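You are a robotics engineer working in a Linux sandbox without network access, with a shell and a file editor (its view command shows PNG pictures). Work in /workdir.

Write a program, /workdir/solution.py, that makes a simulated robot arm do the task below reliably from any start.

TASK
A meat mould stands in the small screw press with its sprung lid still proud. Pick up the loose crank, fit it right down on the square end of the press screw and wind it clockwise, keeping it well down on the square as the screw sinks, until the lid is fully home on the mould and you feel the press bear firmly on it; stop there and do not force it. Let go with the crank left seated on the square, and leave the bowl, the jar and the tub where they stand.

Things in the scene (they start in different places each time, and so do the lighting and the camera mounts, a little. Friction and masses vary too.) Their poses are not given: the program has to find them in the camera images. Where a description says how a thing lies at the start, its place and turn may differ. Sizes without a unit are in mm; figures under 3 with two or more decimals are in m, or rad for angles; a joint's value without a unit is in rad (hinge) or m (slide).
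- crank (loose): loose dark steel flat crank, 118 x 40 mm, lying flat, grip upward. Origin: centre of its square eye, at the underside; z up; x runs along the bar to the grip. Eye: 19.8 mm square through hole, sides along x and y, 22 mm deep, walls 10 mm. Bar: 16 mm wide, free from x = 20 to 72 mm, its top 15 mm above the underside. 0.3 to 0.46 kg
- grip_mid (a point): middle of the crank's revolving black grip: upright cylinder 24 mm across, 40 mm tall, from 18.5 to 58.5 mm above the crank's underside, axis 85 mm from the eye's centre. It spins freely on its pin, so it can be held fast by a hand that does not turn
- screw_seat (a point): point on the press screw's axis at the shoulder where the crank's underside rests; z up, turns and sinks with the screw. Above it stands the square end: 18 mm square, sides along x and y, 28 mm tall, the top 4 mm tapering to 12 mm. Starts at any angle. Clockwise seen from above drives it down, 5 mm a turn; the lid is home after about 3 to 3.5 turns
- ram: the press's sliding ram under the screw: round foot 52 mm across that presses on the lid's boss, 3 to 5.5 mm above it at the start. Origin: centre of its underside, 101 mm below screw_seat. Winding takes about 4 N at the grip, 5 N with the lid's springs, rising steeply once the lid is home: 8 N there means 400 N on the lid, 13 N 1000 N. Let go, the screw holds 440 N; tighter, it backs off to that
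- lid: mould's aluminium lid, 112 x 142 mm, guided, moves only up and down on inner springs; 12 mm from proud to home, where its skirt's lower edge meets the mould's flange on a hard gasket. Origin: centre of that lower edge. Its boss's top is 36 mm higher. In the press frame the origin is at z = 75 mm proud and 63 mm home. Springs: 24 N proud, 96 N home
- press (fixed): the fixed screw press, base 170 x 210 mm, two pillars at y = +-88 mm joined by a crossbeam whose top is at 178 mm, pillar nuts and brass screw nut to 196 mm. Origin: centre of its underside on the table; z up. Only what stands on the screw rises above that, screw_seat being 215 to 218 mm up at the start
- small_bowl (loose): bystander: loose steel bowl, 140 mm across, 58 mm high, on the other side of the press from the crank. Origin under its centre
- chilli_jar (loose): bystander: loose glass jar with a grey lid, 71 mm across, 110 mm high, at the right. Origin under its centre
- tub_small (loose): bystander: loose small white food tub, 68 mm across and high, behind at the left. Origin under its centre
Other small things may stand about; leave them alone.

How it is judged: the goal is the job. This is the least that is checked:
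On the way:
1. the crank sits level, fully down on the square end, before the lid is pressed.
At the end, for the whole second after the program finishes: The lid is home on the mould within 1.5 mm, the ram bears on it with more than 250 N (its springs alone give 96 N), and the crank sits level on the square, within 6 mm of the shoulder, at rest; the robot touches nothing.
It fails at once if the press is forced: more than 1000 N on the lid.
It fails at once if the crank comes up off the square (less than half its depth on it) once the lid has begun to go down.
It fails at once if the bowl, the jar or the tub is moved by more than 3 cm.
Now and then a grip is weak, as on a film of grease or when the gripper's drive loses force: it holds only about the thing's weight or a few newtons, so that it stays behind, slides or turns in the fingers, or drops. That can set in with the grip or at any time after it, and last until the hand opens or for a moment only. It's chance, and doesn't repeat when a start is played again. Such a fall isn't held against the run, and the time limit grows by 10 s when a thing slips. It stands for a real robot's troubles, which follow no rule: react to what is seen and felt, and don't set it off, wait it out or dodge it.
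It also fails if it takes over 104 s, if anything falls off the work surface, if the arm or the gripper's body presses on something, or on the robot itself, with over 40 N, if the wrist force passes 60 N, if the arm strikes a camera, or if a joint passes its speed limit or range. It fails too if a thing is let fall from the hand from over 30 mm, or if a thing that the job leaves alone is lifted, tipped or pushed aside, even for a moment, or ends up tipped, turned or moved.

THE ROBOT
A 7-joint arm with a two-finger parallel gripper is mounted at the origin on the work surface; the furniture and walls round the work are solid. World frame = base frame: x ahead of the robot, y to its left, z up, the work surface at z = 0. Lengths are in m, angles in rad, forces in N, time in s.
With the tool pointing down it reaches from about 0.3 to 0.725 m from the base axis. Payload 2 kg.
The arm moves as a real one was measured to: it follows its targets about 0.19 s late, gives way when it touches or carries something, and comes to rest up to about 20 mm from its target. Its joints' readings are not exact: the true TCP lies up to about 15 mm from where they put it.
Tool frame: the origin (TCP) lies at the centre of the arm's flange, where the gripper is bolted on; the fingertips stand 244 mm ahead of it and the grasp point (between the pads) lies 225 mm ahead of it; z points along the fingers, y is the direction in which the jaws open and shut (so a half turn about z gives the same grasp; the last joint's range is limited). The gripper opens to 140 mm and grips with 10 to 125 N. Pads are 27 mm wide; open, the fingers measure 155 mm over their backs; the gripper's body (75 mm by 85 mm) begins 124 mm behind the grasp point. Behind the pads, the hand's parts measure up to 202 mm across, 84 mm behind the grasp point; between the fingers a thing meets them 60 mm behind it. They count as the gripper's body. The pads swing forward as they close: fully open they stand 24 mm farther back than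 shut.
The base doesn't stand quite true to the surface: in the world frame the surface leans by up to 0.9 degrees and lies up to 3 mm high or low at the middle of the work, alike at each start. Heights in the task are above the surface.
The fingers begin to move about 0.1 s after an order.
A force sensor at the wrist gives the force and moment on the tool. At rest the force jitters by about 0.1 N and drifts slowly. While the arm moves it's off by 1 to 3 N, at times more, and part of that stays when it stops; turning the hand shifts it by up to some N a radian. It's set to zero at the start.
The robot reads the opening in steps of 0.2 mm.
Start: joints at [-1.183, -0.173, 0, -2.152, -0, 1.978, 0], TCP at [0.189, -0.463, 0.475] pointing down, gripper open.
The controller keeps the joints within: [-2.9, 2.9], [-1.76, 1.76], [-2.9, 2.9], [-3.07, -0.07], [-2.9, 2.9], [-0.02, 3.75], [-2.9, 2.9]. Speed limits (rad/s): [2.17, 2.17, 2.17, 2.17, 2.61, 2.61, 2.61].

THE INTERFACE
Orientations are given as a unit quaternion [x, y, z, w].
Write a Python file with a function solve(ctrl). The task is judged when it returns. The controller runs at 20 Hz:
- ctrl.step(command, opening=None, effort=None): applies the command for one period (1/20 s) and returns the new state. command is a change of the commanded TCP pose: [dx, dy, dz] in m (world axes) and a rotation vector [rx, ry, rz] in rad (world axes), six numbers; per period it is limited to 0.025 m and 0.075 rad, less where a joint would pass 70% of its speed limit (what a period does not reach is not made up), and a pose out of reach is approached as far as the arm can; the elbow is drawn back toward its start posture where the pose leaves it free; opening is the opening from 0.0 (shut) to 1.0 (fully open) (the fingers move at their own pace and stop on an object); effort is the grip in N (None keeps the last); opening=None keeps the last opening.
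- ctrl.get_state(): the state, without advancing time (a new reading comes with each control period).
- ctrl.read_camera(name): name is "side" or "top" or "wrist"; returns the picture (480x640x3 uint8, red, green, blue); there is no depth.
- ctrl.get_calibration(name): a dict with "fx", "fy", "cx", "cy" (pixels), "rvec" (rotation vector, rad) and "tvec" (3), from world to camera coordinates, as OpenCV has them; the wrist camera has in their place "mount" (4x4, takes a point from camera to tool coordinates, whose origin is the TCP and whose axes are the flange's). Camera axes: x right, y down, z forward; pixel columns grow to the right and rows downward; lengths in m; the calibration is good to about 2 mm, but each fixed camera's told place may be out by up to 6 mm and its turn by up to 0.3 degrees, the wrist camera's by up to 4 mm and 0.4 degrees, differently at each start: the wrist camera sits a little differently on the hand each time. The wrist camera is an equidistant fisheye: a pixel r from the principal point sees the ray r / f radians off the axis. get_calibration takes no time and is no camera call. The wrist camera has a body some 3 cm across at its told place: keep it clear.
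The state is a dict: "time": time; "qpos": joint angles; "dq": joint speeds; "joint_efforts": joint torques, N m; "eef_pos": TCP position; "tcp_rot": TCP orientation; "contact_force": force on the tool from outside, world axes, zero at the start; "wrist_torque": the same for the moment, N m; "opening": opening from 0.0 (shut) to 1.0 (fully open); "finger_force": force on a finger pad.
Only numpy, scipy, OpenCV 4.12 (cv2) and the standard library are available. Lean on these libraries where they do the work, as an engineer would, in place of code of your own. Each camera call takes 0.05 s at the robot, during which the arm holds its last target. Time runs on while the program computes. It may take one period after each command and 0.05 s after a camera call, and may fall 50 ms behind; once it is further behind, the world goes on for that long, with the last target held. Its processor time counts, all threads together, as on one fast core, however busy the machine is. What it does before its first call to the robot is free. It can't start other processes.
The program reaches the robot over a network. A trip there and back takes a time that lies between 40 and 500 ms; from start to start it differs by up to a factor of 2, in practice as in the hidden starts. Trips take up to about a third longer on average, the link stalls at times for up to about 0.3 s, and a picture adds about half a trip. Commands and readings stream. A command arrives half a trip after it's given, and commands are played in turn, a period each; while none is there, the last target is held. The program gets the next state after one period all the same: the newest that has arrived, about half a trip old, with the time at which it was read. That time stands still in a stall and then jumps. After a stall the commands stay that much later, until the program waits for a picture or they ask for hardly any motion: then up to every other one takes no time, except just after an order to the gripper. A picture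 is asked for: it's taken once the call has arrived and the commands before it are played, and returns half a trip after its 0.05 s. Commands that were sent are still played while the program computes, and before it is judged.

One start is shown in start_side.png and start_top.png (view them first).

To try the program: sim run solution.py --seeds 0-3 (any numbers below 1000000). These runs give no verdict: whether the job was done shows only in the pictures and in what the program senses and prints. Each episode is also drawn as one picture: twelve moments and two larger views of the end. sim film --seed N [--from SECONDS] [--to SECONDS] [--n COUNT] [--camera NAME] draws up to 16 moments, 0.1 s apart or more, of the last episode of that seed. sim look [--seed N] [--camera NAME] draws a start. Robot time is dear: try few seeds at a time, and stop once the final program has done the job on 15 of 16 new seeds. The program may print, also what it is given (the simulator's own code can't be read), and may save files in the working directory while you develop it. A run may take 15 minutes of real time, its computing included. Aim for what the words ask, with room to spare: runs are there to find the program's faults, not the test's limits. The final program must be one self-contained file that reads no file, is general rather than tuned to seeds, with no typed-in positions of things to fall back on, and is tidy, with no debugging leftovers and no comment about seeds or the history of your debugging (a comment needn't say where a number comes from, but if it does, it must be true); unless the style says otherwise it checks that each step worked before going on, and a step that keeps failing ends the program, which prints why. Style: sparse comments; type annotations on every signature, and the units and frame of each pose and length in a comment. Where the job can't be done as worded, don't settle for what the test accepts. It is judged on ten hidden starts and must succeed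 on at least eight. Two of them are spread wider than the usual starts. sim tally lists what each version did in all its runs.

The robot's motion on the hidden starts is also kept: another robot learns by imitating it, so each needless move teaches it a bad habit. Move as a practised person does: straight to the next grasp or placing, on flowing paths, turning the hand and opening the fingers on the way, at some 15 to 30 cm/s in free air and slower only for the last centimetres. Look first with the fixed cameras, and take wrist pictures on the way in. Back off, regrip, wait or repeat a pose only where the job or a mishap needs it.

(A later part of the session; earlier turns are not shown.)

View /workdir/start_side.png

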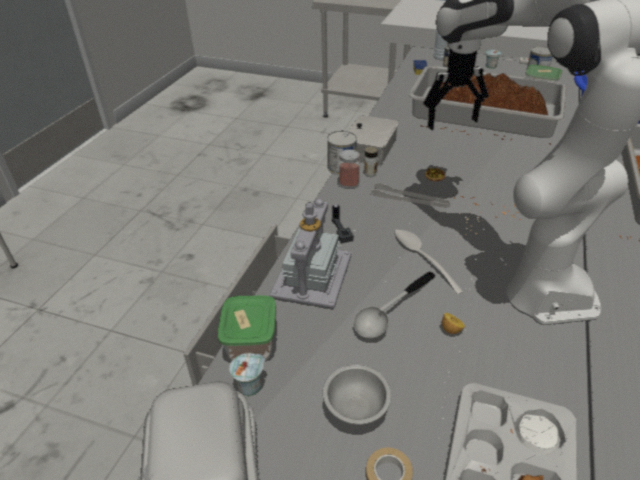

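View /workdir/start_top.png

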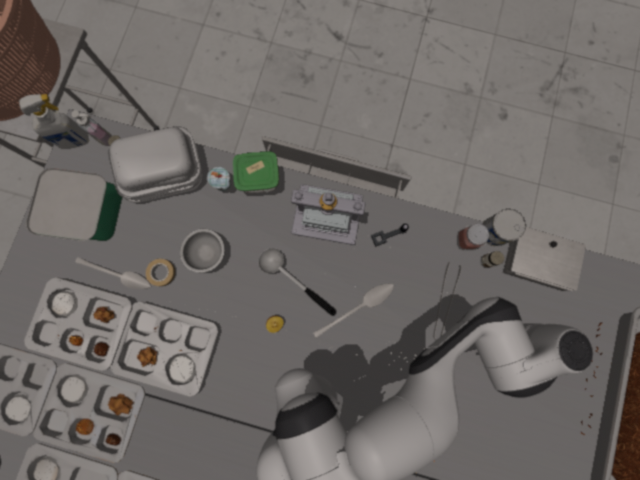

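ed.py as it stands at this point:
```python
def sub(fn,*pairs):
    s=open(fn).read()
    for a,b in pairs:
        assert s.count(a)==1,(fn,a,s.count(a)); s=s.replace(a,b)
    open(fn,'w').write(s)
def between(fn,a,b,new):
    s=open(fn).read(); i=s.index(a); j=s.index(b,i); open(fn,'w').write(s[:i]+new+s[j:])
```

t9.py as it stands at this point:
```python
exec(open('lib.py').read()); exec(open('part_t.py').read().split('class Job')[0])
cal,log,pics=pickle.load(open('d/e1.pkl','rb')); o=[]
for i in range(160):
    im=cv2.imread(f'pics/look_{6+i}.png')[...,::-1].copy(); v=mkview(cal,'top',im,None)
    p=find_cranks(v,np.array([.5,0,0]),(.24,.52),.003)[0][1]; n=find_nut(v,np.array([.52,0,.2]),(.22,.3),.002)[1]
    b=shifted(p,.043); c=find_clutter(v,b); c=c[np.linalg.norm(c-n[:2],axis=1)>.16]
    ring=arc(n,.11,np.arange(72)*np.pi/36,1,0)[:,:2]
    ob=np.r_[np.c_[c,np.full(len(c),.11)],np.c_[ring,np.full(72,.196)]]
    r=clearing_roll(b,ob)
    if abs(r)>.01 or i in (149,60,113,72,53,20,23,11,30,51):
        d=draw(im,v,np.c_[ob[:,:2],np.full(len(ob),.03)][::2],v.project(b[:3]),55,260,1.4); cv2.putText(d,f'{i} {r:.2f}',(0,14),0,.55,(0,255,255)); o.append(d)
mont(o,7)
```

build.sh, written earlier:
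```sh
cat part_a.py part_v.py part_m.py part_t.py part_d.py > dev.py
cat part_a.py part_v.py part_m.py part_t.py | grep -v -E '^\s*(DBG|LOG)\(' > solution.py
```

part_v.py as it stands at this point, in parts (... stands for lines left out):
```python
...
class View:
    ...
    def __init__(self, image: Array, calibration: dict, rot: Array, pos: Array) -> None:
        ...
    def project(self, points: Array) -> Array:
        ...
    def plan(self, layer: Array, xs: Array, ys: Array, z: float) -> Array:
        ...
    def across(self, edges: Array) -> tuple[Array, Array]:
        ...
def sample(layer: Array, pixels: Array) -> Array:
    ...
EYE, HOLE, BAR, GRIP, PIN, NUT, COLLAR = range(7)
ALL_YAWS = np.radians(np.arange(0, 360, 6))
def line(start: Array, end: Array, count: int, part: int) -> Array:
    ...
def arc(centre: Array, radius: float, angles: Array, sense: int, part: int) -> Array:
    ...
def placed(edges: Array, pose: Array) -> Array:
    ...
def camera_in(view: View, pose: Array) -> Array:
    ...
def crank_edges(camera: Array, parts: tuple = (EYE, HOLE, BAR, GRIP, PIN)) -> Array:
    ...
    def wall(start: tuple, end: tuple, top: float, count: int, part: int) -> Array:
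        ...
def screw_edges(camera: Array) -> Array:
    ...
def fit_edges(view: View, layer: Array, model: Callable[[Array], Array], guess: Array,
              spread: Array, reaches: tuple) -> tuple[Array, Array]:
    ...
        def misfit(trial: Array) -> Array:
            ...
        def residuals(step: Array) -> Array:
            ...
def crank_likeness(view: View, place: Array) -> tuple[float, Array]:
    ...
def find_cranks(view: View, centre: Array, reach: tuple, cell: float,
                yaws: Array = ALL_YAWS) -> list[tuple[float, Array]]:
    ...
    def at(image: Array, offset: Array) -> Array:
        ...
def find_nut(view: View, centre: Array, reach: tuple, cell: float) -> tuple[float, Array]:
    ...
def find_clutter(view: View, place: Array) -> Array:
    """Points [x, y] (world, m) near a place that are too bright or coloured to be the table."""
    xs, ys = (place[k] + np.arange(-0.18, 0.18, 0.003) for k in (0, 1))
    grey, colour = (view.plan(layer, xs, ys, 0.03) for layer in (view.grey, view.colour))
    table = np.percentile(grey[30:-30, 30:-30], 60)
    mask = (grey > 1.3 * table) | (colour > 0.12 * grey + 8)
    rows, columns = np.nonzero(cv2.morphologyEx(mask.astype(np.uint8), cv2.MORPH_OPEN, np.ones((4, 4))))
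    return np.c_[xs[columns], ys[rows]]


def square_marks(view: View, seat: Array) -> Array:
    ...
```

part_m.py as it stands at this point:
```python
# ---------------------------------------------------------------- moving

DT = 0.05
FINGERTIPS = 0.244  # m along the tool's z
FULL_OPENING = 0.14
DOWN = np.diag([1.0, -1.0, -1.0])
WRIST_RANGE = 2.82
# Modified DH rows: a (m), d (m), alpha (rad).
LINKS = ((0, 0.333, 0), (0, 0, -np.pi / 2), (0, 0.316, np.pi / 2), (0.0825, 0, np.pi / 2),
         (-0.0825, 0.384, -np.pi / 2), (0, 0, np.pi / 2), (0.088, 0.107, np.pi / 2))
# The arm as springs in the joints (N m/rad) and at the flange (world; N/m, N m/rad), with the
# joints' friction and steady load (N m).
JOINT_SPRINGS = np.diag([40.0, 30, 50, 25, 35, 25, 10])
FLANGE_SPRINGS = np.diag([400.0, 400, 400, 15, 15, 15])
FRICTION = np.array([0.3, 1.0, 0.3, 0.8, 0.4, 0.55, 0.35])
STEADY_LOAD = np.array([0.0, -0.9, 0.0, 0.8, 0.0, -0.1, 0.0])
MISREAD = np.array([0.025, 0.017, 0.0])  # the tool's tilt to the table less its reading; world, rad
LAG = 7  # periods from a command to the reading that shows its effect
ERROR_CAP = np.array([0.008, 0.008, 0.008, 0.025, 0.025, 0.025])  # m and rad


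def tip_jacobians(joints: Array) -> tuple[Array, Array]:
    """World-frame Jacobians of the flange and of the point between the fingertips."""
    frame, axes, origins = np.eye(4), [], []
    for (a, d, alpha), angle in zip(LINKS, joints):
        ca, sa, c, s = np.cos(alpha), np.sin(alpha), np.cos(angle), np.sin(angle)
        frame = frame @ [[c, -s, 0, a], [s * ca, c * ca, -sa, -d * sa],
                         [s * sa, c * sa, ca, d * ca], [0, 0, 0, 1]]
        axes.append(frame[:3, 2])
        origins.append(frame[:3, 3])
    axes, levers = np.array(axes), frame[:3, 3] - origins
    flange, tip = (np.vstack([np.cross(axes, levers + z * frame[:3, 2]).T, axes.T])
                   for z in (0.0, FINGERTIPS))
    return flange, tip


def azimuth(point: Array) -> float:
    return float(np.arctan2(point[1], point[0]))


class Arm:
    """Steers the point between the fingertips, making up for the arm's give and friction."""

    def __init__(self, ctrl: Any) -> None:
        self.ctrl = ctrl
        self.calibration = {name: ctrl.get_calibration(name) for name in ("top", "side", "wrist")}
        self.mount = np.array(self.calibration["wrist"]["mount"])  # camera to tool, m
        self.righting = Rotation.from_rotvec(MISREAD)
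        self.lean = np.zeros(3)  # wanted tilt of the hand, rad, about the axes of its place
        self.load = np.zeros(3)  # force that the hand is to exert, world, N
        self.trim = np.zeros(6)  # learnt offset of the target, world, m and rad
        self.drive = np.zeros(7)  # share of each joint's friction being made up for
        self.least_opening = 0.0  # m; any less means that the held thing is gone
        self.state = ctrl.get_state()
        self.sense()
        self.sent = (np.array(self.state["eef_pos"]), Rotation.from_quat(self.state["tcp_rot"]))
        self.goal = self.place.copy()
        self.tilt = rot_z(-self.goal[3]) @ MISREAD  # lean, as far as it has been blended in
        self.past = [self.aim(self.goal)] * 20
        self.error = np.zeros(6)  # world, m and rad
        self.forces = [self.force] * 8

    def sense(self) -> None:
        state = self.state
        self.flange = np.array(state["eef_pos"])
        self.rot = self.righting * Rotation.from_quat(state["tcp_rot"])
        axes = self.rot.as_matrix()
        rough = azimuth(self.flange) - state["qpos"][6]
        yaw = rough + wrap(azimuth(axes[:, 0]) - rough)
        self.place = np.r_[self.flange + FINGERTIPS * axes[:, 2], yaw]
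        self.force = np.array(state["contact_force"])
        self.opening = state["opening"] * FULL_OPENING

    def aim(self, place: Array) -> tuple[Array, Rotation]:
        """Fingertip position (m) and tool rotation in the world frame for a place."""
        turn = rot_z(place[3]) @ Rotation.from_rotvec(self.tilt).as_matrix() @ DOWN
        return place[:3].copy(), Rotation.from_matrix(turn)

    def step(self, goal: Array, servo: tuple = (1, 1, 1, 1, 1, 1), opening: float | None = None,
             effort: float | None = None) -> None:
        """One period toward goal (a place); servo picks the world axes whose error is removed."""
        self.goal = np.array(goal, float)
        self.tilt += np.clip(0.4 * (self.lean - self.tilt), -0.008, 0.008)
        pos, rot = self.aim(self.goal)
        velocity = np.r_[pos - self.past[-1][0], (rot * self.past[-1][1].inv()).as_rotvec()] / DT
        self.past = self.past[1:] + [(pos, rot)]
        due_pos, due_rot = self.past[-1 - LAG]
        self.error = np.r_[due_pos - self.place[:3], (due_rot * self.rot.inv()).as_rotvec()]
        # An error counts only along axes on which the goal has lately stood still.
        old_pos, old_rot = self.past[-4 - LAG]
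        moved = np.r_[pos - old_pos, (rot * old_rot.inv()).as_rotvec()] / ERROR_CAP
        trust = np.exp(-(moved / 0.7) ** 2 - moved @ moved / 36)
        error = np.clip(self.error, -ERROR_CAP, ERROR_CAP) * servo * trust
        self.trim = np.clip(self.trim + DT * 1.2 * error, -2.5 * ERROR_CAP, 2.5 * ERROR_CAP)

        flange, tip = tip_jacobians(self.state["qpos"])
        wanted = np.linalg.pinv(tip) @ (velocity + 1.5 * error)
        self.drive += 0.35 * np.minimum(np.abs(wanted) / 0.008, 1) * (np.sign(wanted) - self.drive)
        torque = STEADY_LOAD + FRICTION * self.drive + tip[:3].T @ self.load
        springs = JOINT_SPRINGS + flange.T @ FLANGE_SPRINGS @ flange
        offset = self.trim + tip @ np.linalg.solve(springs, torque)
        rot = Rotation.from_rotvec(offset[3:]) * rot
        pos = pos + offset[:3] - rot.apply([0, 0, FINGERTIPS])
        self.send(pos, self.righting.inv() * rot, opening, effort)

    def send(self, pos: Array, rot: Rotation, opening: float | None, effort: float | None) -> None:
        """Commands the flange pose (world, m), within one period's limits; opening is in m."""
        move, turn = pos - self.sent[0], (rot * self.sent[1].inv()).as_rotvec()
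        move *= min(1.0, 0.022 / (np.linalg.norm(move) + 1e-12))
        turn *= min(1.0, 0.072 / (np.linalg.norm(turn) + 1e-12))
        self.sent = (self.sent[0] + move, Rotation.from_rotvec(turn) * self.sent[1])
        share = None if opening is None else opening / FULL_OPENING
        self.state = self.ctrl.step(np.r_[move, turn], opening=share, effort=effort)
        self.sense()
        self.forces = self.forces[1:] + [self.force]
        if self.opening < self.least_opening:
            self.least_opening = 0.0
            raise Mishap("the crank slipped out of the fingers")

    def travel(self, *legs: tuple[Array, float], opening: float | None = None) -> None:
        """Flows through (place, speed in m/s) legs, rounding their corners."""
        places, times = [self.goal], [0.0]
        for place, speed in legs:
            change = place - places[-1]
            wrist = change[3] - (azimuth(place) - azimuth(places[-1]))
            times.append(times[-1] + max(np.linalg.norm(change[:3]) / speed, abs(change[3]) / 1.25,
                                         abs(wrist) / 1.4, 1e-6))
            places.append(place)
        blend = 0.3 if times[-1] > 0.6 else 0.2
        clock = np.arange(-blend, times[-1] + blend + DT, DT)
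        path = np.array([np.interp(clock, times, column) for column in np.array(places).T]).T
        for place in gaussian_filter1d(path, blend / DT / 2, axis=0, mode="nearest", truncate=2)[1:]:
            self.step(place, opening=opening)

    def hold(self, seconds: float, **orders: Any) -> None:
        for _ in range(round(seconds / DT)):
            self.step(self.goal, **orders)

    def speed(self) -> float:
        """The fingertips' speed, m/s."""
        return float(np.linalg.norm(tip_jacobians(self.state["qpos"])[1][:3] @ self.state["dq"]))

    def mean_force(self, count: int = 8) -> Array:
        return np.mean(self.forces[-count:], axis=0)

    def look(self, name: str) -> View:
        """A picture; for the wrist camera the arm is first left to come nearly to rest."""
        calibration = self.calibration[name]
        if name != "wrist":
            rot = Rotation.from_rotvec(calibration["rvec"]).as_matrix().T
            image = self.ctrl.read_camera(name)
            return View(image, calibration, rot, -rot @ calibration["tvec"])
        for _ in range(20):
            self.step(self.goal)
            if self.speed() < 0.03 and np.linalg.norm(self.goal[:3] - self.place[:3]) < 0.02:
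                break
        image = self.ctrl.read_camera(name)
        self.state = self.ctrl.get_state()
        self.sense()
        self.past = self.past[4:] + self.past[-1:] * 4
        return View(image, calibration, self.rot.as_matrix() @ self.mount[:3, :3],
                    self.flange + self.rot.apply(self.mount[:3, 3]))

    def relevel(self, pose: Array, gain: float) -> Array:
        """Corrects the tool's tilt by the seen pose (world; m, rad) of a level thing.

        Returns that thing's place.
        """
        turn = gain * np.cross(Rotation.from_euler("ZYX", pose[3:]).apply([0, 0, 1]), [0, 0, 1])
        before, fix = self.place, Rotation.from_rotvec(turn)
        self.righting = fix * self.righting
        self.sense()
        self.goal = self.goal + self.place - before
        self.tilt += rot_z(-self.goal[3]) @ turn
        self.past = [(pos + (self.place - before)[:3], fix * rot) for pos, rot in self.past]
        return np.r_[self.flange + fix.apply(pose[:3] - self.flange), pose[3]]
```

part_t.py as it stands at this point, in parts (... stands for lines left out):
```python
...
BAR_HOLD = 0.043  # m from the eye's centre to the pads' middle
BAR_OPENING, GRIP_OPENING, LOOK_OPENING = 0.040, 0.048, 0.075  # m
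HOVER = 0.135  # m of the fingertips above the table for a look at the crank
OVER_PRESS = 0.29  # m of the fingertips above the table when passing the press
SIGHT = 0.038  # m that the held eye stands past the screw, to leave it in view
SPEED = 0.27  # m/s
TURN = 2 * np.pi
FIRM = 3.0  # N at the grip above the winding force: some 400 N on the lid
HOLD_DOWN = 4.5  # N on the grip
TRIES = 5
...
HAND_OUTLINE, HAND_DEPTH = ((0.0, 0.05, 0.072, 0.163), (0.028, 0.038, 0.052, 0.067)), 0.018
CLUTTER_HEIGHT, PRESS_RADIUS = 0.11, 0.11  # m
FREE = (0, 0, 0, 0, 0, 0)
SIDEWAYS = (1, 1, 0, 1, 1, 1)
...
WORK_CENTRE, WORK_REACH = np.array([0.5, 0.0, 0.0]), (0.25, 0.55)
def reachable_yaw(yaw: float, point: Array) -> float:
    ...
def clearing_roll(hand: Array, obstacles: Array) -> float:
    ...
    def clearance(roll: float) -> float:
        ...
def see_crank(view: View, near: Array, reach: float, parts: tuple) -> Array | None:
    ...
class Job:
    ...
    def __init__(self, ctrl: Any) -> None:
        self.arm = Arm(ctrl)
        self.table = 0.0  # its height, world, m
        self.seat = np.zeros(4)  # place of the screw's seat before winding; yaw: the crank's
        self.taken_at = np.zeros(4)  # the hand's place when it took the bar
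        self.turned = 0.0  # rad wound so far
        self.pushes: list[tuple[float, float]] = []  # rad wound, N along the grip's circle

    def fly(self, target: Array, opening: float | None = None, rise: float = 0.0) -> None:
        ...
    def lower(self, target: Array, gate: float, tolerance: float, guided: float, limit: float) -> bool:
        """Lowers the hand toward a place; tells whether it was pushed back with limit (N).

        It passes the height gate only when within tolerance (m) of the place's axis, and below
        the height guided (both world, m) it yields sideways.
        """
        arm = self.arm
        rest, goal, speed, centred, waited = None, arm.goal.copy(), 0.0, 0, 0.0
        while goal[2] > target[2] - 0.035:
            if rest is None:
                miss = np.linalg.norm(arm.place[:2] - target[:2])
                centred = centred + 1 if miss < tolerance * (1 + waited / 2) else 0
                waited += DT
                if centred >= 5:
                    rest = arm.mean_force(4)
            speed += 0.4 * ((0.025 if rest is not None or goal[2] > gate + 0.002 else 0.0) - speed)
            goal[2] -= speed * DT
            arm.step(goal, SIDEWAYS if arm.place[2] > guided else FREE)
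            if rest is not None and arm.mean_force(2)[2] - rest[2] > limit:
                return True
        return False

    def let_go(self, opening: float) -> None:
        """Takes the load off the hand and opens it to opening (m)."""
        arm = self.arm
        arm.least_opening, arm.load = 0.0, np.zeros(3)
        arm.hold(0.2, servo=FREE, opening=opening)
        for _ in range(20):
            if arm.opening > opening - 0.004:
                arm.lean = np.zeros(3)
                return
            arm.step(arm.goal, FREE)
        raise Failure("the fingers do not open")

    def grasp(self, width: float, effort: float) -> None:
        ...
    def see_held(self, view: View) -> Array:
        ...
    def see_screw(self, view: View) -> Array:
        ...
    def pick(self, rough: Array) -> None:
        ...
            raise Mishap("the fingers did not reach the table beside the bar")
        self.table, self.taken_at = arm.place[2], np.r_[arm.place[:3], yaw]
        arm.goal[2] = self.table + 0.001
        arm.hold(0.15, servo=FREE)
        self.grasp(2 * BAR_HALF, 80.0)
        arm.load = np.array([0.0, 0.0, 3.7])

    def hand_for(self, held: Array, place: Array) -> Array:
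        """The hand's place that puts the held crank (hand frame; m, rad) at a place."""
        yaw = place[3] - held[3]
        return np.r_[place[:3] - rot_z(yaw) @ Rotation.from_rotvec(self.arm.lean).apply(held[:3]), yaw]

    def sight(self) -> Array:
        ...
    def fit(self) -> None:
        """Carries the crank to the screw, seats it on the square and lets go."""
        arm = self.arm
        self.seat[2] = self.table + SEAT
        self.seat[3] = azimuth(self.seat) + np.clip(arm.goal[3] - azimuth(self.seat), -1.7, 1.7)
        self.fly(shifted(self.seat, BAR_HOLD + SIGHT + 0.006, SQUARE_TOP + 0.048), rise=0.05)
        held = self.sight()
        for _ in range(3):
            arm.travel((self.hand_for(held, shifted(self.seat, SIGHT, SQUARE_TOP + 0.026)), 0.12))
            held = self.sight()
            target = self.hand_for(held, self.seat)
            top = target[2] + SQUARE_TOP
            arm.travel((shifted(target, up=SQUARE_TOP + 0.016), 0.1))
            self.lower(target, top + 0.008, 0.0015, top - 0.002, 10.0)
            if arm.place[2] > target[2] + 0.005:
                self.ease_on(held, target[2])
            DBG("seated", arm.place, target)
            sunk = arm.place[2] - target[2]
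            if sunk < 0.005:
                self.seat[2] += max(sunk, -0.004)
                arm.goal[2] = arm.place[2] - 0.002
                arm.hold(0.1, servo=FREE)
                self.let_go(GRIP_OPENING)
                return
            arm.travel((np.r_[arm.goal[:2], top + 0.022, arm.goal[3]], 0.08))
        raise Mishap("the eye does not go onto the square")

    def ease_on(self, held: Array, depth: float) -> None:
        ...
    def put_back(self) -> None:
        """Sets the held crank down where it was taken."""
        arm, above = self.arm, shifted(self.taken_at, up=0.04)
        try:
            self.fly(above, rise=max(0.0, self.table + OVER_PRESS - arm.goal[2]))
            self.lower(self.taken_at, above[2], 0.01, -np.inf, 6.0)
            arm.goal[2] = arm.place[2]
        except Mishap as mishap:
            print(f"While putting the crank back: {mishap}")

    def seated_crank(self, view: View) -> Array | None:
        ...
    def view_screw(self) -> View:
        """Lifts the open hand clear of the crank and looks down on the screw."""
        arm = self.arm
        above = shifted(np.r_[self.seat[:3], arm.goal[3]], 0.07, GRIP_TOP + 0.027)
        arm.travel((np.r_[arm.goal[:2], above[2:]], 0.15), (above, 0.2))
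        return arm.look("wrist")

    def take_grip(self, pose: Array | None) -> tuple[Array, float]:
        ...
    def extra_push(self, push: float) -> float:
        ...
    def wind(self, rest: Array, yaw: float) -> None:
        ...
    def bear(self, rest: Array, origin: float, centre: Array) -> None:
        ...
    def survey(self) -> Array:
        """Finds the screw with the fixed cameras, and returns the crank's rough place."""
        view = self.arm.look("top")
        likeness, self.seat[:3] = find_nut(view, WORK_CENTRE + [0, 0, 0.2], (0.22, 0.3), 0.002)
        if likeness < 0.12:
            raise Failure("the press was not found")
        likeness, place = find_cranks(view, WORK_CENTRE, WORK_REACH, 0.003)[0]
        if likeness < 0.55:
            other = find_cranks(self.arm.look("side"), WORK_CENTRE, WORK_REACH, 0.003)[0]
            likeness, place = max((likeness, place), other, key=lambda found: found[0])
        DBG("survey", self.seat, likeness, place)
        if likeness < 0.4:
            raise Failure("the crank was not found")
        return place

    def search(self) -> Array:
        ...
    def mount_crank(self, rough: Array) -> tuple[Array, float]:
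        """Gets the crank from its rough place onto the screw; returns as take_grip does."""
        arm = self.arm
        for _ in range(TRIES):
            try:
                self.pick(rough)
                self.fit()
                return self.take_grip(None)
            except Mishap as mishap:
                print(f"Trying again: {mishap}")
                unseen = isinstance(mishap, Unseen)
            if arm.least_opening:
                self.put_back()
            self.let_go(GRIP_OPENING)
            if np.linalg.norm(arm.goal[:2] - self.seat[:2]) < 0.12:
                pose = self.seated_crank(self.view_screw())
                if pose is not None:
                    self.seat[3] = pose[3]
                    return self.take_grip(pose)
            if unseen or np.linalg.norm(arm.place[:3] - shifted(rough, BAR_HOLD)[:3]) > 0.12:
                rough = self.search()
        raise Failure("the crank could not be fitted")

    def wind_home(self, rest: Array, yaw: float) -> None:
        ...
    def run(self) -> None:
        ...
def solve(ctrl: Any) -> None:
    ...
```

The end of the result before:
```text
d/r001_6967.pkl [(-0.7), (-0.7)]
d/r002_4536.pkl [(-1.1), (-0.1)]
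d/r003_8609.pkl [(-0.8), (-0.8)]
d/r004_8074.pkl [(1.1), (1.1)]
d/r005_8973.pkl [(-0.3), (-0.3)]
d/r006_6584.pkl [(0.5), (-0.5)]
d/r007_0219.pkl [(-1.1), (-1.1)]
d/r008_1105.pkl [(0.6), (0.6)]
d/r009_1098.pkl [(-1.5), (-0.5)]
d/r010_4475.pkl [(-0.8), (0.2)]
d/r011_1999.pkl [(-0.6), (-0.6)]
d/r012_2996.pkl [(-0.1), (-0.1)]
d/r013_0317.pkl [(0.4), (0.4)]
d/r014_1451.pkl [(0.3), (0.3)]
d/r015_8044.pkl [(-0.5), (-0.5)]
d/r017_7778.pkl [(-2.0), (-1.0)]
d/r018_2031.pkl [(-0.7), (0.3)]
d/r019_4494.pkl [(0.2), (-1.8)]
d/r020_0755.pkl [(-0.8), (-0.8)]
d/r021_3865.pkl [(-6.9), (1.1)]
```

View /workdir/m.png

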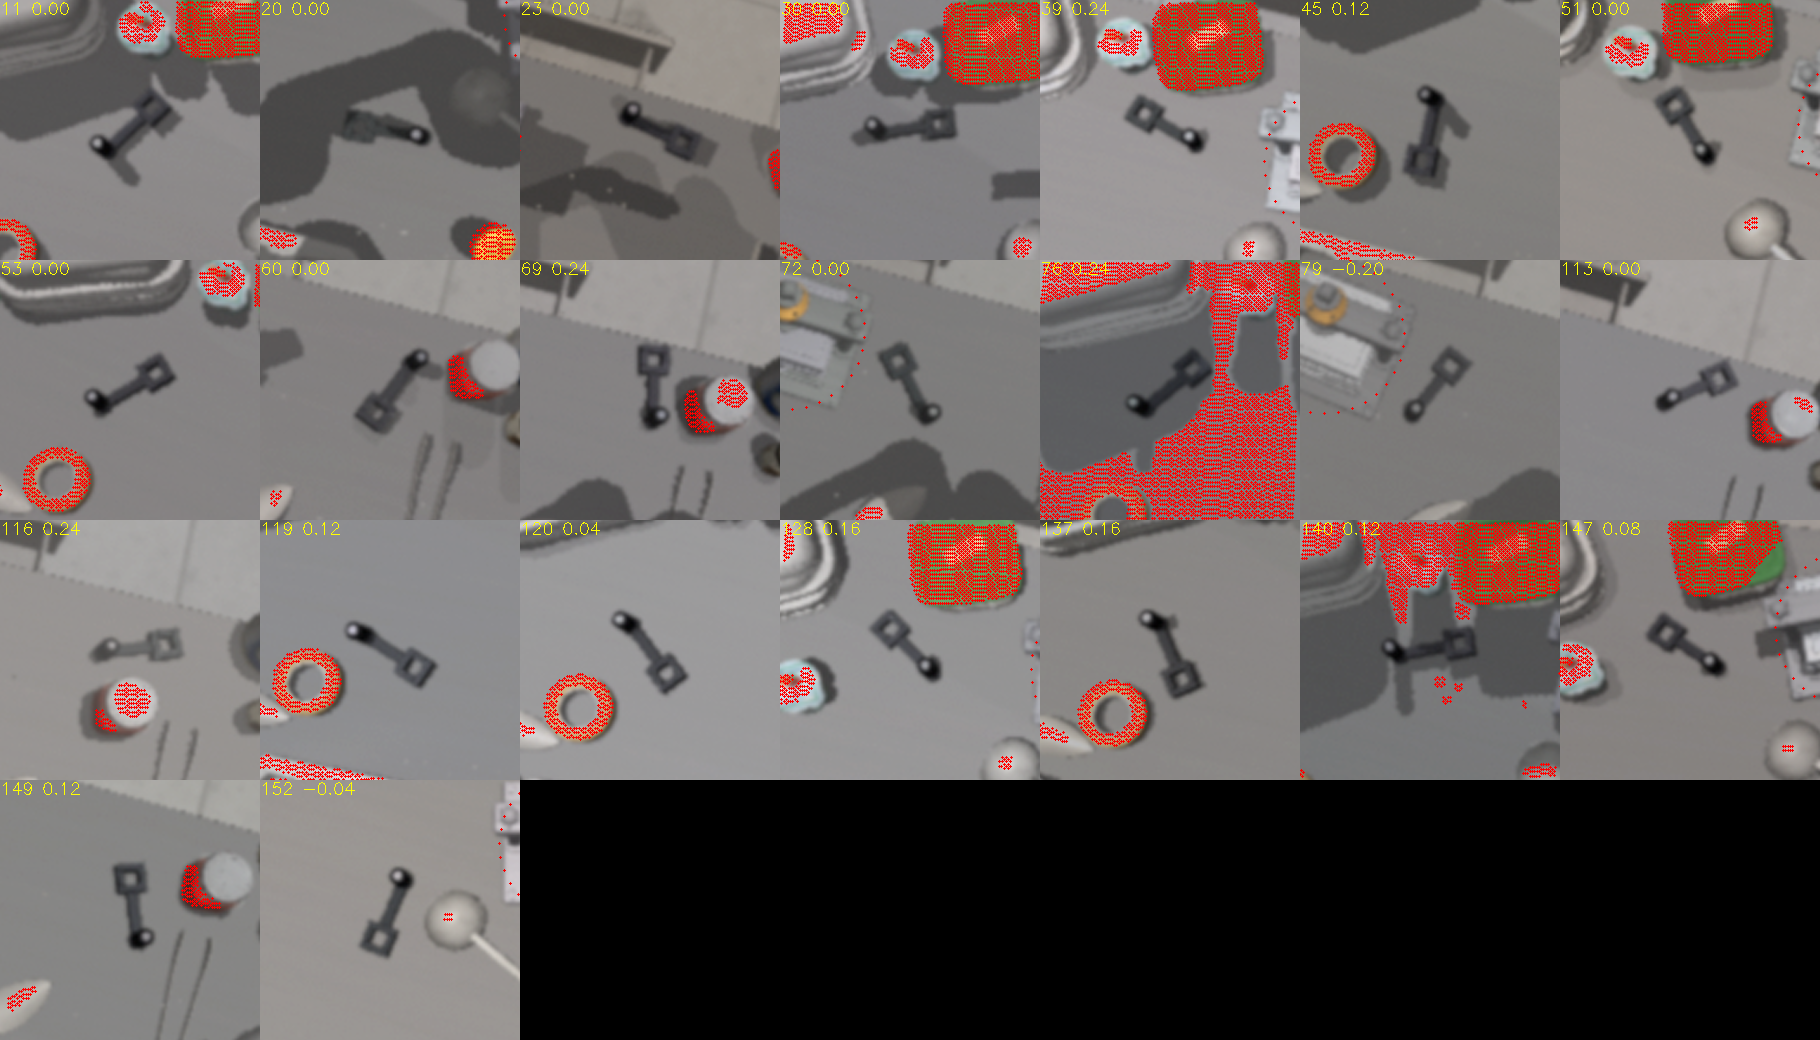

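```bash
cd /workdir; python3 - <<'E'
from ed import *
sub('part_v.py',
("    table = np.percentile(grey[30:-30, 30:-30], 60)\n","    table = max(np.median(view.grey), np.percentile(grey[30:-30, 30:-30], 80))\n"),
("(grey > 1.3 * table)","(grey > 1.25 * table)"))
sub('part_m.py',
('''        """Flows through (place, speed in m/s) legs, rounding their corners."""''','''        """Flows through (place, speed in m/s) legs, rounding their corners; stops if blocked."""'''),
("        for place in gaussian_filter1d(","        limit = max(15.0, np.linalg.norm(self.force) + 8.0)\n        for place in gaussian_filter1d("),
("            self.step(place, opening=opening)\n","""            self.step(place, opening=opening)
            if np.linalg.norm(self.forces[-2:], axis=1).min() > limit:
                self.goal = self.place.copy()
                raise Mishap("the hand met something on its way")
"""),
("        self.past = self.past[4:]","        self.calm = self.mean_force(4)\n        self.past = self.past[4:]"),
("        self.forces = [self.force] * 8\n","        self.forces = [self.force] * 8\n        self.calm = self.force  # the force at the last wrist picture, world, N\n"),
)
between('part_t.py',"    def pick(","    def hand_for(",'''    def obstacles(self, place: Array) -> Array:
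        """What stands near a place: rows [x, y] (world, m) and height above the table (m)."""
        clutter = find_clutter(self.plan_view, place)
        clutter = clutter[np.linalg.norm(clutter - self.seat[:2], axis=1) > PRESS_RADIUS + 0.05]
        press = arc(self.seat[:3], PRESS_RADIUS, np.linspace(0, TURN, 72), 1, NUT)[:, :2]
        clutter = np.vstack([clutter, *self.bumps])
        return np.r_[np.c_[clutter, np.full(len(clutter), CLUTTER_HEIGHT)],
                     np.c_[press, np.full(len(press), NUT_TOP)]]

    def pick(self, rough: Array) -> None:
        """Takes the crank, which lies near the place rough, by its bar."""
        arm = self.arm
        for _ in range(2):
            bar = shifted(rough, BAR_HOLD)
            bar[3] = reachable_yaw(bar[3], bar)
            self.roll = clearing_roll(bar, self.obstacles(bar))
            arm.lean = np.array([self.roll, 0.0, 0.0])
            axis = np.r_[rot_z(bar[3]) @ [0.0, -np.tan(self.roll), 1.0], 0.0]
            roomy = arm.goal[2] > self.table + HOVER - 0.02 and abs(self.roll) < 0.01
            self.fly(bar + HOVER * axis, LOOK_OPENING if roomy else BAR_OPENING + 0.005)
            pose = see_crank(arm.look("wrist"), rough, 0.045, (EYE, HOLE, BAR, PIN))
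            if pose is None or max(abs(pose[4:])) > 0.1:
                raise Unseen("the crank was not seen lying flat from the wrist")
            rough = arm.relevel(pose, 0.25)
            if abs(wrap(rough[3] - bar[3])) < 0.6:
                break
        yaw = bar[3] + wrap(rough[3] - bar[3])
        yaw = np.clip(yaw, azimuth(bar) - WRIST_RANGE, azimuth(bar) + WRIST_RANGE)
        rim = HAND_OUTLINE[1][0] * abs(self.roll)
        target = np.r_[shifted(rough, BAR_HOLD + 0.015 * abs(wrap(yaw - rough[3])), rim)[:3], yaw]
        arm.travel((target + 0.08 * axis, 0.18), (shifted(target, up=0.027), 0.15), opening=BAR_OPENING)
        touched = self.lower(target, target[2] + 0.024, 0.005, -np.inf, 2.0)
        DBG("touch", touched, arm.place, target, self.roll)
        if not touched or arm.place[2] > target[2] + 0.011:
            side = rot_z(yaw)[:, 1]
            shove = (arm.mean_force(2) - arm.calm) @ side
            if abs(shove) > 1.0:
                self.bumps.append(target[:2] - 0.045 * np.sign(shove) * side[:2])
            arm.goal[2] = arm.place[2]
            raise Mishap("the fingers did not reach the table beside the bar")
        self.table, self.taken_at = arm.place[2] - rim, np.r_[arm.place[:3], yaw]
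        arm.goal[2] = self.table + 0.001 + rim / 2
        arm.hold(0.15, servo=FREE)
        self.grasp(2 * BAR_HALF, 80.0)
        arm.load = np.array([0.0, 0.0, 3.7])
        if abs(self.roll) > 0.01:
            arm.travel((arm.goal + 0.08 * axis, 0.2))
        arm.lean = np.zeros(3)

''')
sub('part_t.py',
("""            if rest is not None and arm.mean_force(2)[2] - rest[2] > limit:
""","""            upward = arm.mean_force(2)[2]
            if upward > min(arm.calm[2] + 3.0, np.inf if rest is None else rest[2]) + limit:
"""),
("                arm.lean = np.zeros(3)\n                return\n","                return\n"),
("        arm = self.arm\n        if pose is None:\n","        arm = self.arm\n        arm.lean = np.zeros(3)\n        if pose is None:\n"),
("        above = shifted(np.r_[self.seat[:3]","        arm.lean = np.zeros(3)\n        above = shifted(np.r_[self.seat[:3]"),
("        try:\n            self.fly(above","        arm.lean = np.array([self.roll, 0.0, 0.0])\n        try:\n            self.fly(above"),
("""            self.let_go(GRIP_OPENING)
            if np.linalg.norm(arm.goal[:2]""","""            self.let_go(BAR_OPENING)
            arm.trim[:] = 0.0
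            if np.linalg.norm(arm.goal[:2]"""),
("        self.turned = 0.0  #","        self.roll = 0.0  # its lean then, rad about the bar\n        self.bumps: list[Array] = []  # where things were felt beside the bar: [x, y], world, m\n        self.turned = 0.0  #"),
("        self.arm = Arm(ctrl)\n",'        self.arm = Arm(ctrl)\n        self.plan_view = self.arm.look("top")\n'),
('        view = self.arm.look("top")\n','        view = self.plan_view\n'),
)
E
python3 t9.py; sh build.sh; sim run dev.py --seeds 69,79,39,116 | grep -v -E "final|done|on screw|firm "
```

View /workdir/m.png

```text
seed 69: ran (59.38 s, 1.1 s of it while the program computed)
  peaks (forces smoothed over 0.04 s; joint_speed as a share of its limit): {'wrist_N': 12.92, 'joint_speed': 0.71}
  printed:
    0.0 survey [0.55  0.004 0.2   0.   ] 0.8976 [ 0.5724 -0.4011  0.      3.0916]
    3.23 crank [ 0.5735 -0.4083  0.0099  3.0433  0.0202 -0.0071] [0.7647 0.7    0.8125 0.     1.    ]
    6.88 touch True [ 0.5286 -0.4056  0.0181 -3.2263] [ 0.5288 -0.4046  0.0165 -3.2399] 0.24
    7.47 grasp 0.0116 77.4632
    10.93 held [-0.047   0.0005 -0.0047  0.0104 -0.0088 -0.0049] [0.9118 0.75   0.     0.     0.1667]
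    10.93 held [-0.0374  0.0005 -0.0035  0.0121 -0.0829 -0.007 ] [0.5    0.25   0.     0.     0.3333]
    10.93 held [-0.0469  0.0003 -0.0059  0.0134 -0.0063 -0.0102] [0.9412 0.75   0.     0.     0.25  ]
    10.93 held [-0.0444  0.0005 -0.0028  0.0205 -0.2108 -0.0073] [0.9412 0.5    0.     0.     0.1667]
    10.93 held [-0.037   0.0005 -0.0037  0.0116 -0.0999 -0.0085] [0.5    0.25   0.     0.     0.3333]
    10.93 screw [ 0.5524  0.0067  0.2238  0.      0.0044 -0.0056] [1.     0.9167] [ 0.0237  0.0222 -0.0001] 60 1.1234 0.608
    12.27 held [-0.047   0.0005 -0.0048  0.0102 -0.0127  0.0002] [0.9412 0.75   0.     0.     0.1667]
    12.27 held [-0.0362  0.0005 -0.0054  0.0112  0.0925 -0.0046] [0.4118 0.25   0.     0.     0.25  ]
    12.27 held [-0.047   0.0005 -0.005   0.009  -0.0135 -0.0012] [0.9412 0.75   0.     0.     0.25  ]
    12.27 held [-0.0443  0.0005 -0.0052  0.018  -0.2106  0.0006] [0.8235 0.5    0.     0.     0.25  ]
    12.27 held [-0.0376  0.0006 -0.0043  0.0083  0.1366 -0.0016] [0.3824 0.3    0.     0.     0.3333]
    12.27 screw [ 0.5567  0.0059  0.2236 -0.      0.0045 -0.002 ] [1.    0.875] [ 0.0254  0.0209 -0.    ] 56 1.1569 0.8436
    18.62 seated [ 0.5284 -0.0296  0.238  -2.2861] [ 0.5307 -0.0329  0.228  -2.1558]
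    21.12 held [-0.0469  0.0001 -0.0058  0.0026 -0.0075 -0.025 ] [0.9118 0.75   0.     0.     0.25  ]
    21.12 held [-0.0354  0.0001 -0.0069  0.0021  0.0617 -0.0233] [0.4118 0.15   0.     0.     0.4167]
    21.12 held [-0.047   0.0002 -0.0052  0.004  -0.0099 -0.0244] [0.8824 0.75   0.     0.     0.3333]
    21.12 held [-0.0443  0.0003 -0.005   0.0041 -0.2126 -0.0153] [0.8824 0.5    0.     0.     0.5   ]
    21.12 held [-0.0358  0.0001 -0.0059  0.0023  0.1187 -0.027 ] [0.4412 0.15   0.     0.     0.3333]
    21.12 screw [ 0.5564  0.0063  0.2234 -0.     -0.0058 -0.0075] [0.8333 0.875 ] [ 0.026   0.0195 -0.    ] 52 1.0433 0.6152
    27.36 seated [ 0.5258 -0.027   0.2333 -2.3671] [ 0.527  -0.0305  0.2281 -2.238 ]
    29.9 held [-0.0469 -0.     -0.0059  0.0025 -0.0155 -0.0328] [0.9412 0.75   0.     0.     0.25  ]
    29.9 held [-0.0355 -0.     -0.007   0.001   0.0224 -0.0313] [0.5294 0.2    0.     0.     0.3333]
    29.9 held [-0.0468 -0.0001 -0.0076  0.0006 -0.0108 -0.0334] [0.9706 0.75   0.     0.     0.4167]
    29.9 held [-0.0442  0.     -0.0062  0.0038 -0.2133 -0.025 ] [0.9412 0.5    0.     0.     0.25  ]
    29.9 held [-0.0354 -0.     -0.0071  0.0007  0.0226 -0.0322] [0.5294 0.2    0.     0.     0.3333]
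    29.9 screw [ 0.5568  0.0062  0.2234  0.      0.0002 -0.0056] [1.     0.8958] [ 0.026   0.0195 -0.    ] 48 1.0441 0.6358
    34.13 seated [ 0.5276 -0.0277  0.2318 -2.3154] [ 0.5247 -0.0274  0.2305 -2.3218]
    36.25 crank [ 0.5586  0.0074  0.2254 -2.3139  0.1069  0.0151] [0.9706 0.     1.     0.     1.    ]
    36.76 grasp 0.0207 58.9006
    54.36 bear 3.1687 9.5053 4.1639
    The press bears firmly after 3.17 turns.
    d/r024_2031.pkl
seed 79: ran (80.13 s, 1.72 s of it while the program computed)
  peaks (forces smoothed over 0.04 s; joint_speed as a share of its limit): {'wrist_N': 29.03, 'joint_speed': 0.69}
  printed:
    0.0 survey [ 0.568 -0.046  0.2    0.   ] 0.8788 [ 0.5327 -0.2229  0.      2.4883]
    4.49 crank [ 0.5348 -0.2253  0.0042  2.4494 -0.0019 -0.0284] [0.7941 0.95   0.5    0.     1.    ]
    9.23 touch True [ 0.4994 -0.2005  0.0087  2.3255] [ 0.5    -0.1999  0.0102  2.4442] -0.24
    9.89 grasp 0.0105 78.8992
    13.58 held [-0.0415 -0.0048 -0.0054 -0.0057 -0.079  -0.1403] [0.9412 0.5    0.     0.     0.0833]
    13.58 held [-0.0424 -0.0047 -0.0039 -0.0199  0.1272 -0.1385] [0.8235 0.45   0.     0.     0.1667]
    13.58 held [-0.0486 -0.004  -0.003  -0.0142  0.2066 -0.1028] [0.7353 0.2    0.     0.     0.0833]
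    13.58 held [-0.0413 -0.0037 -0.0064 -0.0063 -0.0762 -0.082 ] [0.9118 0.25   0.     0.     0.25  ]
    13.58 held [-0.0425 -0.0045 -0.0018 -0.0166  0.1061 -0.1195] [0.7941 0.3    0.     0.     0.3333]
    Trying again: the crank shifted in the fingers
    21.89 crank [ 0.5248 -0.2244  0.0005  2.2973 -0.0139 -0.0122] [1. 1. 1. 0. 1.]
    26.43 touch True [ 0.497  -0.1936  0.0141  2.0913] [ 0.4962 -0.1942  0.0071  2.2973] -0.24
    27.78 grasp 0.0 0.0
    Trying again: the fingers missed the crank
    30.18 crank [ 0.5256 -0.2259  0.0039  2.2992 -0.0084 -0.0119] [0.9412 0.95   0.8125 0.     1.    ]
    34.01 touch True [ 0.4964 -0.1961  0.0143  2.0726] [ 0.4966 -0.1952  0.0105  2.2992] -0.24
    34.66 grasp 0.0105 78.3689
    38.33 held [-0.0426 -0.0043 -0.0047 -0.0058 -0.0682 -0.119 ] [0.9412 0.5    0.     0.     0.5833]
    38.33 held [-0.0319 -0.0044 -0.003  -0.0308  0.0106 -0.1227] [0.5    0.15   0.     0.     0.1667]
    38.33 held [-0.0426 -0.0044 -0.0053 -0.0039 -0.0673 -0.1198] [0.9412 0.5    0.     0.     0.3333]
    38.33 held [-0.0426 -0.0044 -0.0046 -0.0082 -0.0705 -0.1236] [0.9118 0.5    0.     0.     0.5   ]
    38.33 held [-0.0437 -0.0043 -0.0027 -0.0143  0.1398 -0.1299] [0.8235 0.4    0.     0.     0.3333]
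    38.33 screw [ 0.5739 -0.0578  0.2253 -0.      0.0492  0.0064] [1.     0.9583] [ 0.0111  0.022  -0.0002] 60 1.5308 0.7955
    40.67 held [-0.0427 -0.0043 -0.0046 -0.0112 -0.0683 -0.1212] [0.9412 0.5    0.     0.     0.25  ]
    40.67 held [-0.0306 -0.0029 -0.0033 -0.0069 -0.1882 -0.051 ] [0.5588 0.25   0.     0.     0.3333]
    40.67 held [-0.0427 -0.0044 -0.0043 -0.0056 -0.07   -0.1234] [0.9412 0.5    0.     0.     0.25  ]
    40.67 held [-0.0426 -0.0043 -0.0046 -0.0037 -0.0714 -0.1247] [0.9412 0.5    0.     0.     0.25  ]
    40.67 held [-0.0428 -0.0043 -0.0024 -0.0089 -0.0769 -0.1202] [0.9118 0.5    0.     0.     0.1667]
    Trying again: the crank shifted in the fingers
    48.34 crank [ 0.5234 -0.2352  0.0057  2.0846  0.0012 -0.0105] [1. 1. 1. 0. 1.]
    52.59 touch True [ 0.5024 -0.1986  0.0148  1.8529] [ 0.5013 -0.1982  0.0121  2.0846] -0.24
    53.24 grasp 0.0103 79.21
    56.94 held [-0.0388 -0.0042 -0.0083 -0.0342 -0.0378 -0.1095] [0.7647 0.6    0.     0.     0.25  ]
    56.94 held [-0.039  -0.0043 -0.0053 -0.0156 -0.0489 -0.1227] [0.9118 0.5    0.     0.     0.1667]
    56.94 held [-0.0464 -0.0026 -0.0049  0.001  -0.1374 -0.0388] [0.5882 0.35   0.     0.     0.3333]
    56.94 held [-0.0465 -0.0026 -0.0053 -0.0002 -0.1145 -0.041 ] [0.5588 0.35   0.     0.     0.3333]
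    56.94 held [-0.0391 -0.0043 -0.0057 -0.0163 -0.0447 -0.1222] [0.8529 0.5    0.     0.     0.1667]
    Trying again: the crank shifted in the fingers
    64.43 crank [ 0.5181 -0.2357  0.0019  2.3753 -0.0137 -0.1164] [0.1765 0.45   0.0625 0.     0.25  ]
    64.43 crank [ 0.5195 -0.2348 -0.0015  2.3613  0.0041 -0.1532] [0.2059 0.4    0.125  0.     0.1667]
    64.43 crank [ 0.5175 -0.2355  0.003   2.375  -0.0287 -0.123 ] [0.1471 0.55   0.     0.     0.1667]
    64.43 crank [ 0.5172 -0.2365  0.004   1.8678 -0.0112 -0.0106] [1. 1. 1. 0. 1.]
    69.03 touch True [ 0.5041 -0.197   0.0147  1.6459] [ 0.5039 -0.1967  0.0105  1.8678] -0.24
    69.79 grasp 0.0107 78.5837
    73.6 held [-0.0414 -0.0042 -0.0054 -0.0127 -0.0334 -0.117 ] [0.9706 0.55   0.     0.     0.3333]
    73.6 held [-0.0415 -0.0042 -0.0045 -0.0184 -0.0368 -0.1089] [0.9412 0.5    0.     0.     0.25  ]
    73.6 held [-0.0482 -0.0034 -0.0038 -0.009   0.0024 -0.0745] [0.5882 0.2    0.     0.     0.3333]
    73.6 held [-0.0412 -0.0042 -0.0076 -0.0276 -0.0286 -0.1135] [0.7353 0.75   0.     0.     0.25  ]
    73.6 held [-0.0414 -0.0042 -0.005  -0.0132 -0.0359 -0.1163] [0.9706 0.5    0.     0.     0.25  ]
    73.6 screw [ 0.5779 -0.0587  0.2238  0.      0.0246 -0.0049] [0.9583 0.9375] [ 0.0047  0.0113 -0.0002] 60 1.4204 0.8209
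    75.26 held [-0.0418 -0.0042  0.0003 -0.0326 -0.065  -0.1046] [0.6471 0.5    0.     0.     0.5   ]
    75.26 held [-0.0418 -0.0042  0.0008 -0.0324 -0.0647 -0.1071] [0.6765 0.5    0.     0.     0.5   ]
    75.26 held [-0.0492 -0.0041 -0.0029 -0.0064 -0.1297 -0.1158] [0.6176 0.45   0.     0.     0.4167]
    75.26 held [-0.0411 -0.0042 -0.0073 -0.0145 -0.0328 -0.0959] [0.6765 0.6    0.     0.     0.5   ]
    75.26 held [-0.0417 -0.0042  0.0002 -0.0329 -0.0647 -0.1042] [0.6765 0.5    0.     0.     0.5   ]
    Trying again: the crank shifted in the fingers
    While putting the crank back: the hand met something on its way
    78.64 crank [ 0.4923 -0.2307  0.0065  1.6376  0.0261 -0.0194] [1. 1. 1. 0. 1.]
    Stopped: the crank could not be fitted
    d/r025_5557.pkl
seed 39: ran (45.9 s, 0.97 s of it while the program computed)
  peaks (forces smoothed over 0.04 s; joint_speed as a share of its limit): {'wrist_N': 10.56, 'joint_speed': 0.63}
  printed:
    0.0 survey [0.548 0.004 0.2   0.   ] 0.8727 [0.6247 0.2909 0.     4.1341]
    5.97 crank [0.6339 0.3004 0.0079 4.1462 0.0209 0.0122] [1.     1.     0.9375 0.     1.    ]
    11.3 touch False [ 0.6083  0.2551  0.0158 -2.1347] [ 0.6087  0.263   0.0139 -2.137 ] 0.24
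    Trying again: the fingers did not reach the table beside the bar
    13.83 crank [0.6303 0.3009 0.0056 4.148  0.0138 0.0053] [1. 1. 1. 0. 1.]
    18.77 touch True [ 0.6094  0.2573  0.0129 -2.1341] [ 0.6061  0.2637  0.0119 -2.1352] 0.24
    20.14 grasp 0.0 0.0
    Trying again: the fingers missed the crank
    22.77 crank [0.6375 0.2945 0.005  4.1334 0.0125 0.0063] [1. 1. 1. 0. 1.]
    27.87 touch True [ 0.6156  0.2514  0.0131 -2.1416] [ 0.6128  0.2578  0.0113 -2.1498] 0.24
    29.21 grasp 0.0 0.0
    Trying again: the fingers missed the crank
    31.93 crank [0.6447 0.2868 0.0048 4.1171 0.0065 0.0069] [1.   0.95 1.   0.   1.  ]
    36.83 touch True [ 0.6182  0.2472  0.0489 -2.1583] [ 0.6197  0.2511  0.0112 -2.1661] 0.24
    Trying again: the fingers did not reach the table beside the bar
    39.08 crank [0.6434 0.2865 0.0048 4.1203 0.0032 0.0113] [0.9706 0.95   0.875  0.     1.    ]
    44.25 touch True [ 0.6178  0.2475  0.0484 -2.153 ] [ 0.6183  0.2512  0.0111 -2.1629] 0.24
    Trying again: the fingers did not reach the table beside the bar
    Stopped: the crank could not be fitted
    d/r022_7413.pkl
seed 116: ran (51.16 s, 1.1 s of it while the program computed)
  peaks (forces smoothed over 0.04 s; joint_speed as a share of its limit): {'wrist_N': 13.3, 'joint_speed': 0.4}
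  printed:
    0.0 survey [0.524 0.05  0.2   0.   ] 0.702 [ 0.5257 -0.4324  0.      1.6755]
    3.73 crank [ 0.5257 -0.4525  0.0131  1.6525  0.0309  0.0224] [1.  0.8 1.  0.  1. ]
    6.98 touch True [ 0.523  -0.4086  0.0195  1.6627] [ 0.5239 -0.4068  0.0188  1.6525] 0.24
    7.78 grasp 0.0119 76.2463
    12.38 held [-0.04   -0.0022 -0.0034  0.01   -0.001  -0.0231] [0.8529 0.6    0.     0.     0.1667]
    12.38 held [-0.04   -0.0022 -0.0036  0.0138  0.0023 -0.0256] [0.8529 0.75   0.     0.     0.3333]
    12.38 held [-0.0486 -0.0047 -0.003  -0.0044 -0.0572 -0.1548] [0.5294 0.45   0.     0.     0.4167]
    12.38 held [-0.0399 -0.0025 -0.0055  0.0233  0.0151 -0.0374] [0.8235 0.65   0.     0.     0.3333]
    12.38 held [-0.0402 -0.0019 -0.0026 -0.0042  0.003  -0.0129] [0.8235 0.55   0.     0.     0.3333]
    12.38 screw [0.5357 0.0448 0.2188 0.     0.0061 0.014 ] [1.     0.9167] [0.0332 0.0121 0.0001] 28 1.8986 0.9504
    13.86 held [-0.04   -0.0019 -0.0036  0.0089 -0.0022 -0.0051] [0.8824 0.75   0.     0.     0.3333]
    13.86 held [-0.04   -0.0019 -0.0032  0.0123 -0.0059 -0.0085] [0.9118 0.65   0.     0.     0.3333]
    13.86 held [-0.048  -0.0019 -0.0045  0.0068 -0.071  -0.0048] [0.6176 0.5    0.     0.     0.4167]
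    13.86 held [-0.048  -0.0019 -0.0044  0.0064 -0.0767 -0.0033] [0.6176 0.5    0.     0.     0.3333]
    13.86 held [-0.04   -0.0019 -0.0037  0.0106 -0.0006 -0.009 ] [0.8824 0.75   0.     0.     0.25  ]
    13.86 screw [ 0.5373  0.0451  0.22   -0.     -0.0283 -0.0067] [1.     0.8958] [0.0289 0.0102 0.0001] 30 1.8389 0.866
    19.74 seated [0.5185 0.0802 0.2323 1.932 ] [0.5134 0.0796 0.2232 2.0855]
    22.47 held [-0.0396 -0.0042 -0.0081 -0.0026  0.0106 -0.1171] [0.9412 1.     0.     0.     0.75  ]
    22.47 screw [ 0.5349  0.045   0.2185  0.     -0.0072  0.    ] [1.    0.875] [0.031  0.0187 0.    ] 24 1.5481 0.8557
    26.53 seated [0.5167 0.0792 0.2286 1.9884] [0.5152 0.0797 0.2274 1.9923]
    28.35 crank [0.5353 0.0439 0.2213 1.9966 0.0835 0.    ] [0.9706 0.     1.     0.     1.    ]
    28.91 grasp 0.0212 58.9017
    45.41 bear 3.072 9.3717 3.7503
    The press bears firmly after 3.07 turns.
    d/r023_3865.pkl
seed 39 drawn, picture: /workdir/pics/film_28_39.png
seed 69 drawn, picture: /workdir/pics/film_28_69.png
seed 79 drawn, picture: /workdir/pics/film_28_79.png
seed 116 drawn, picture: /workdir/pics/film_28_116.png
4 run
```

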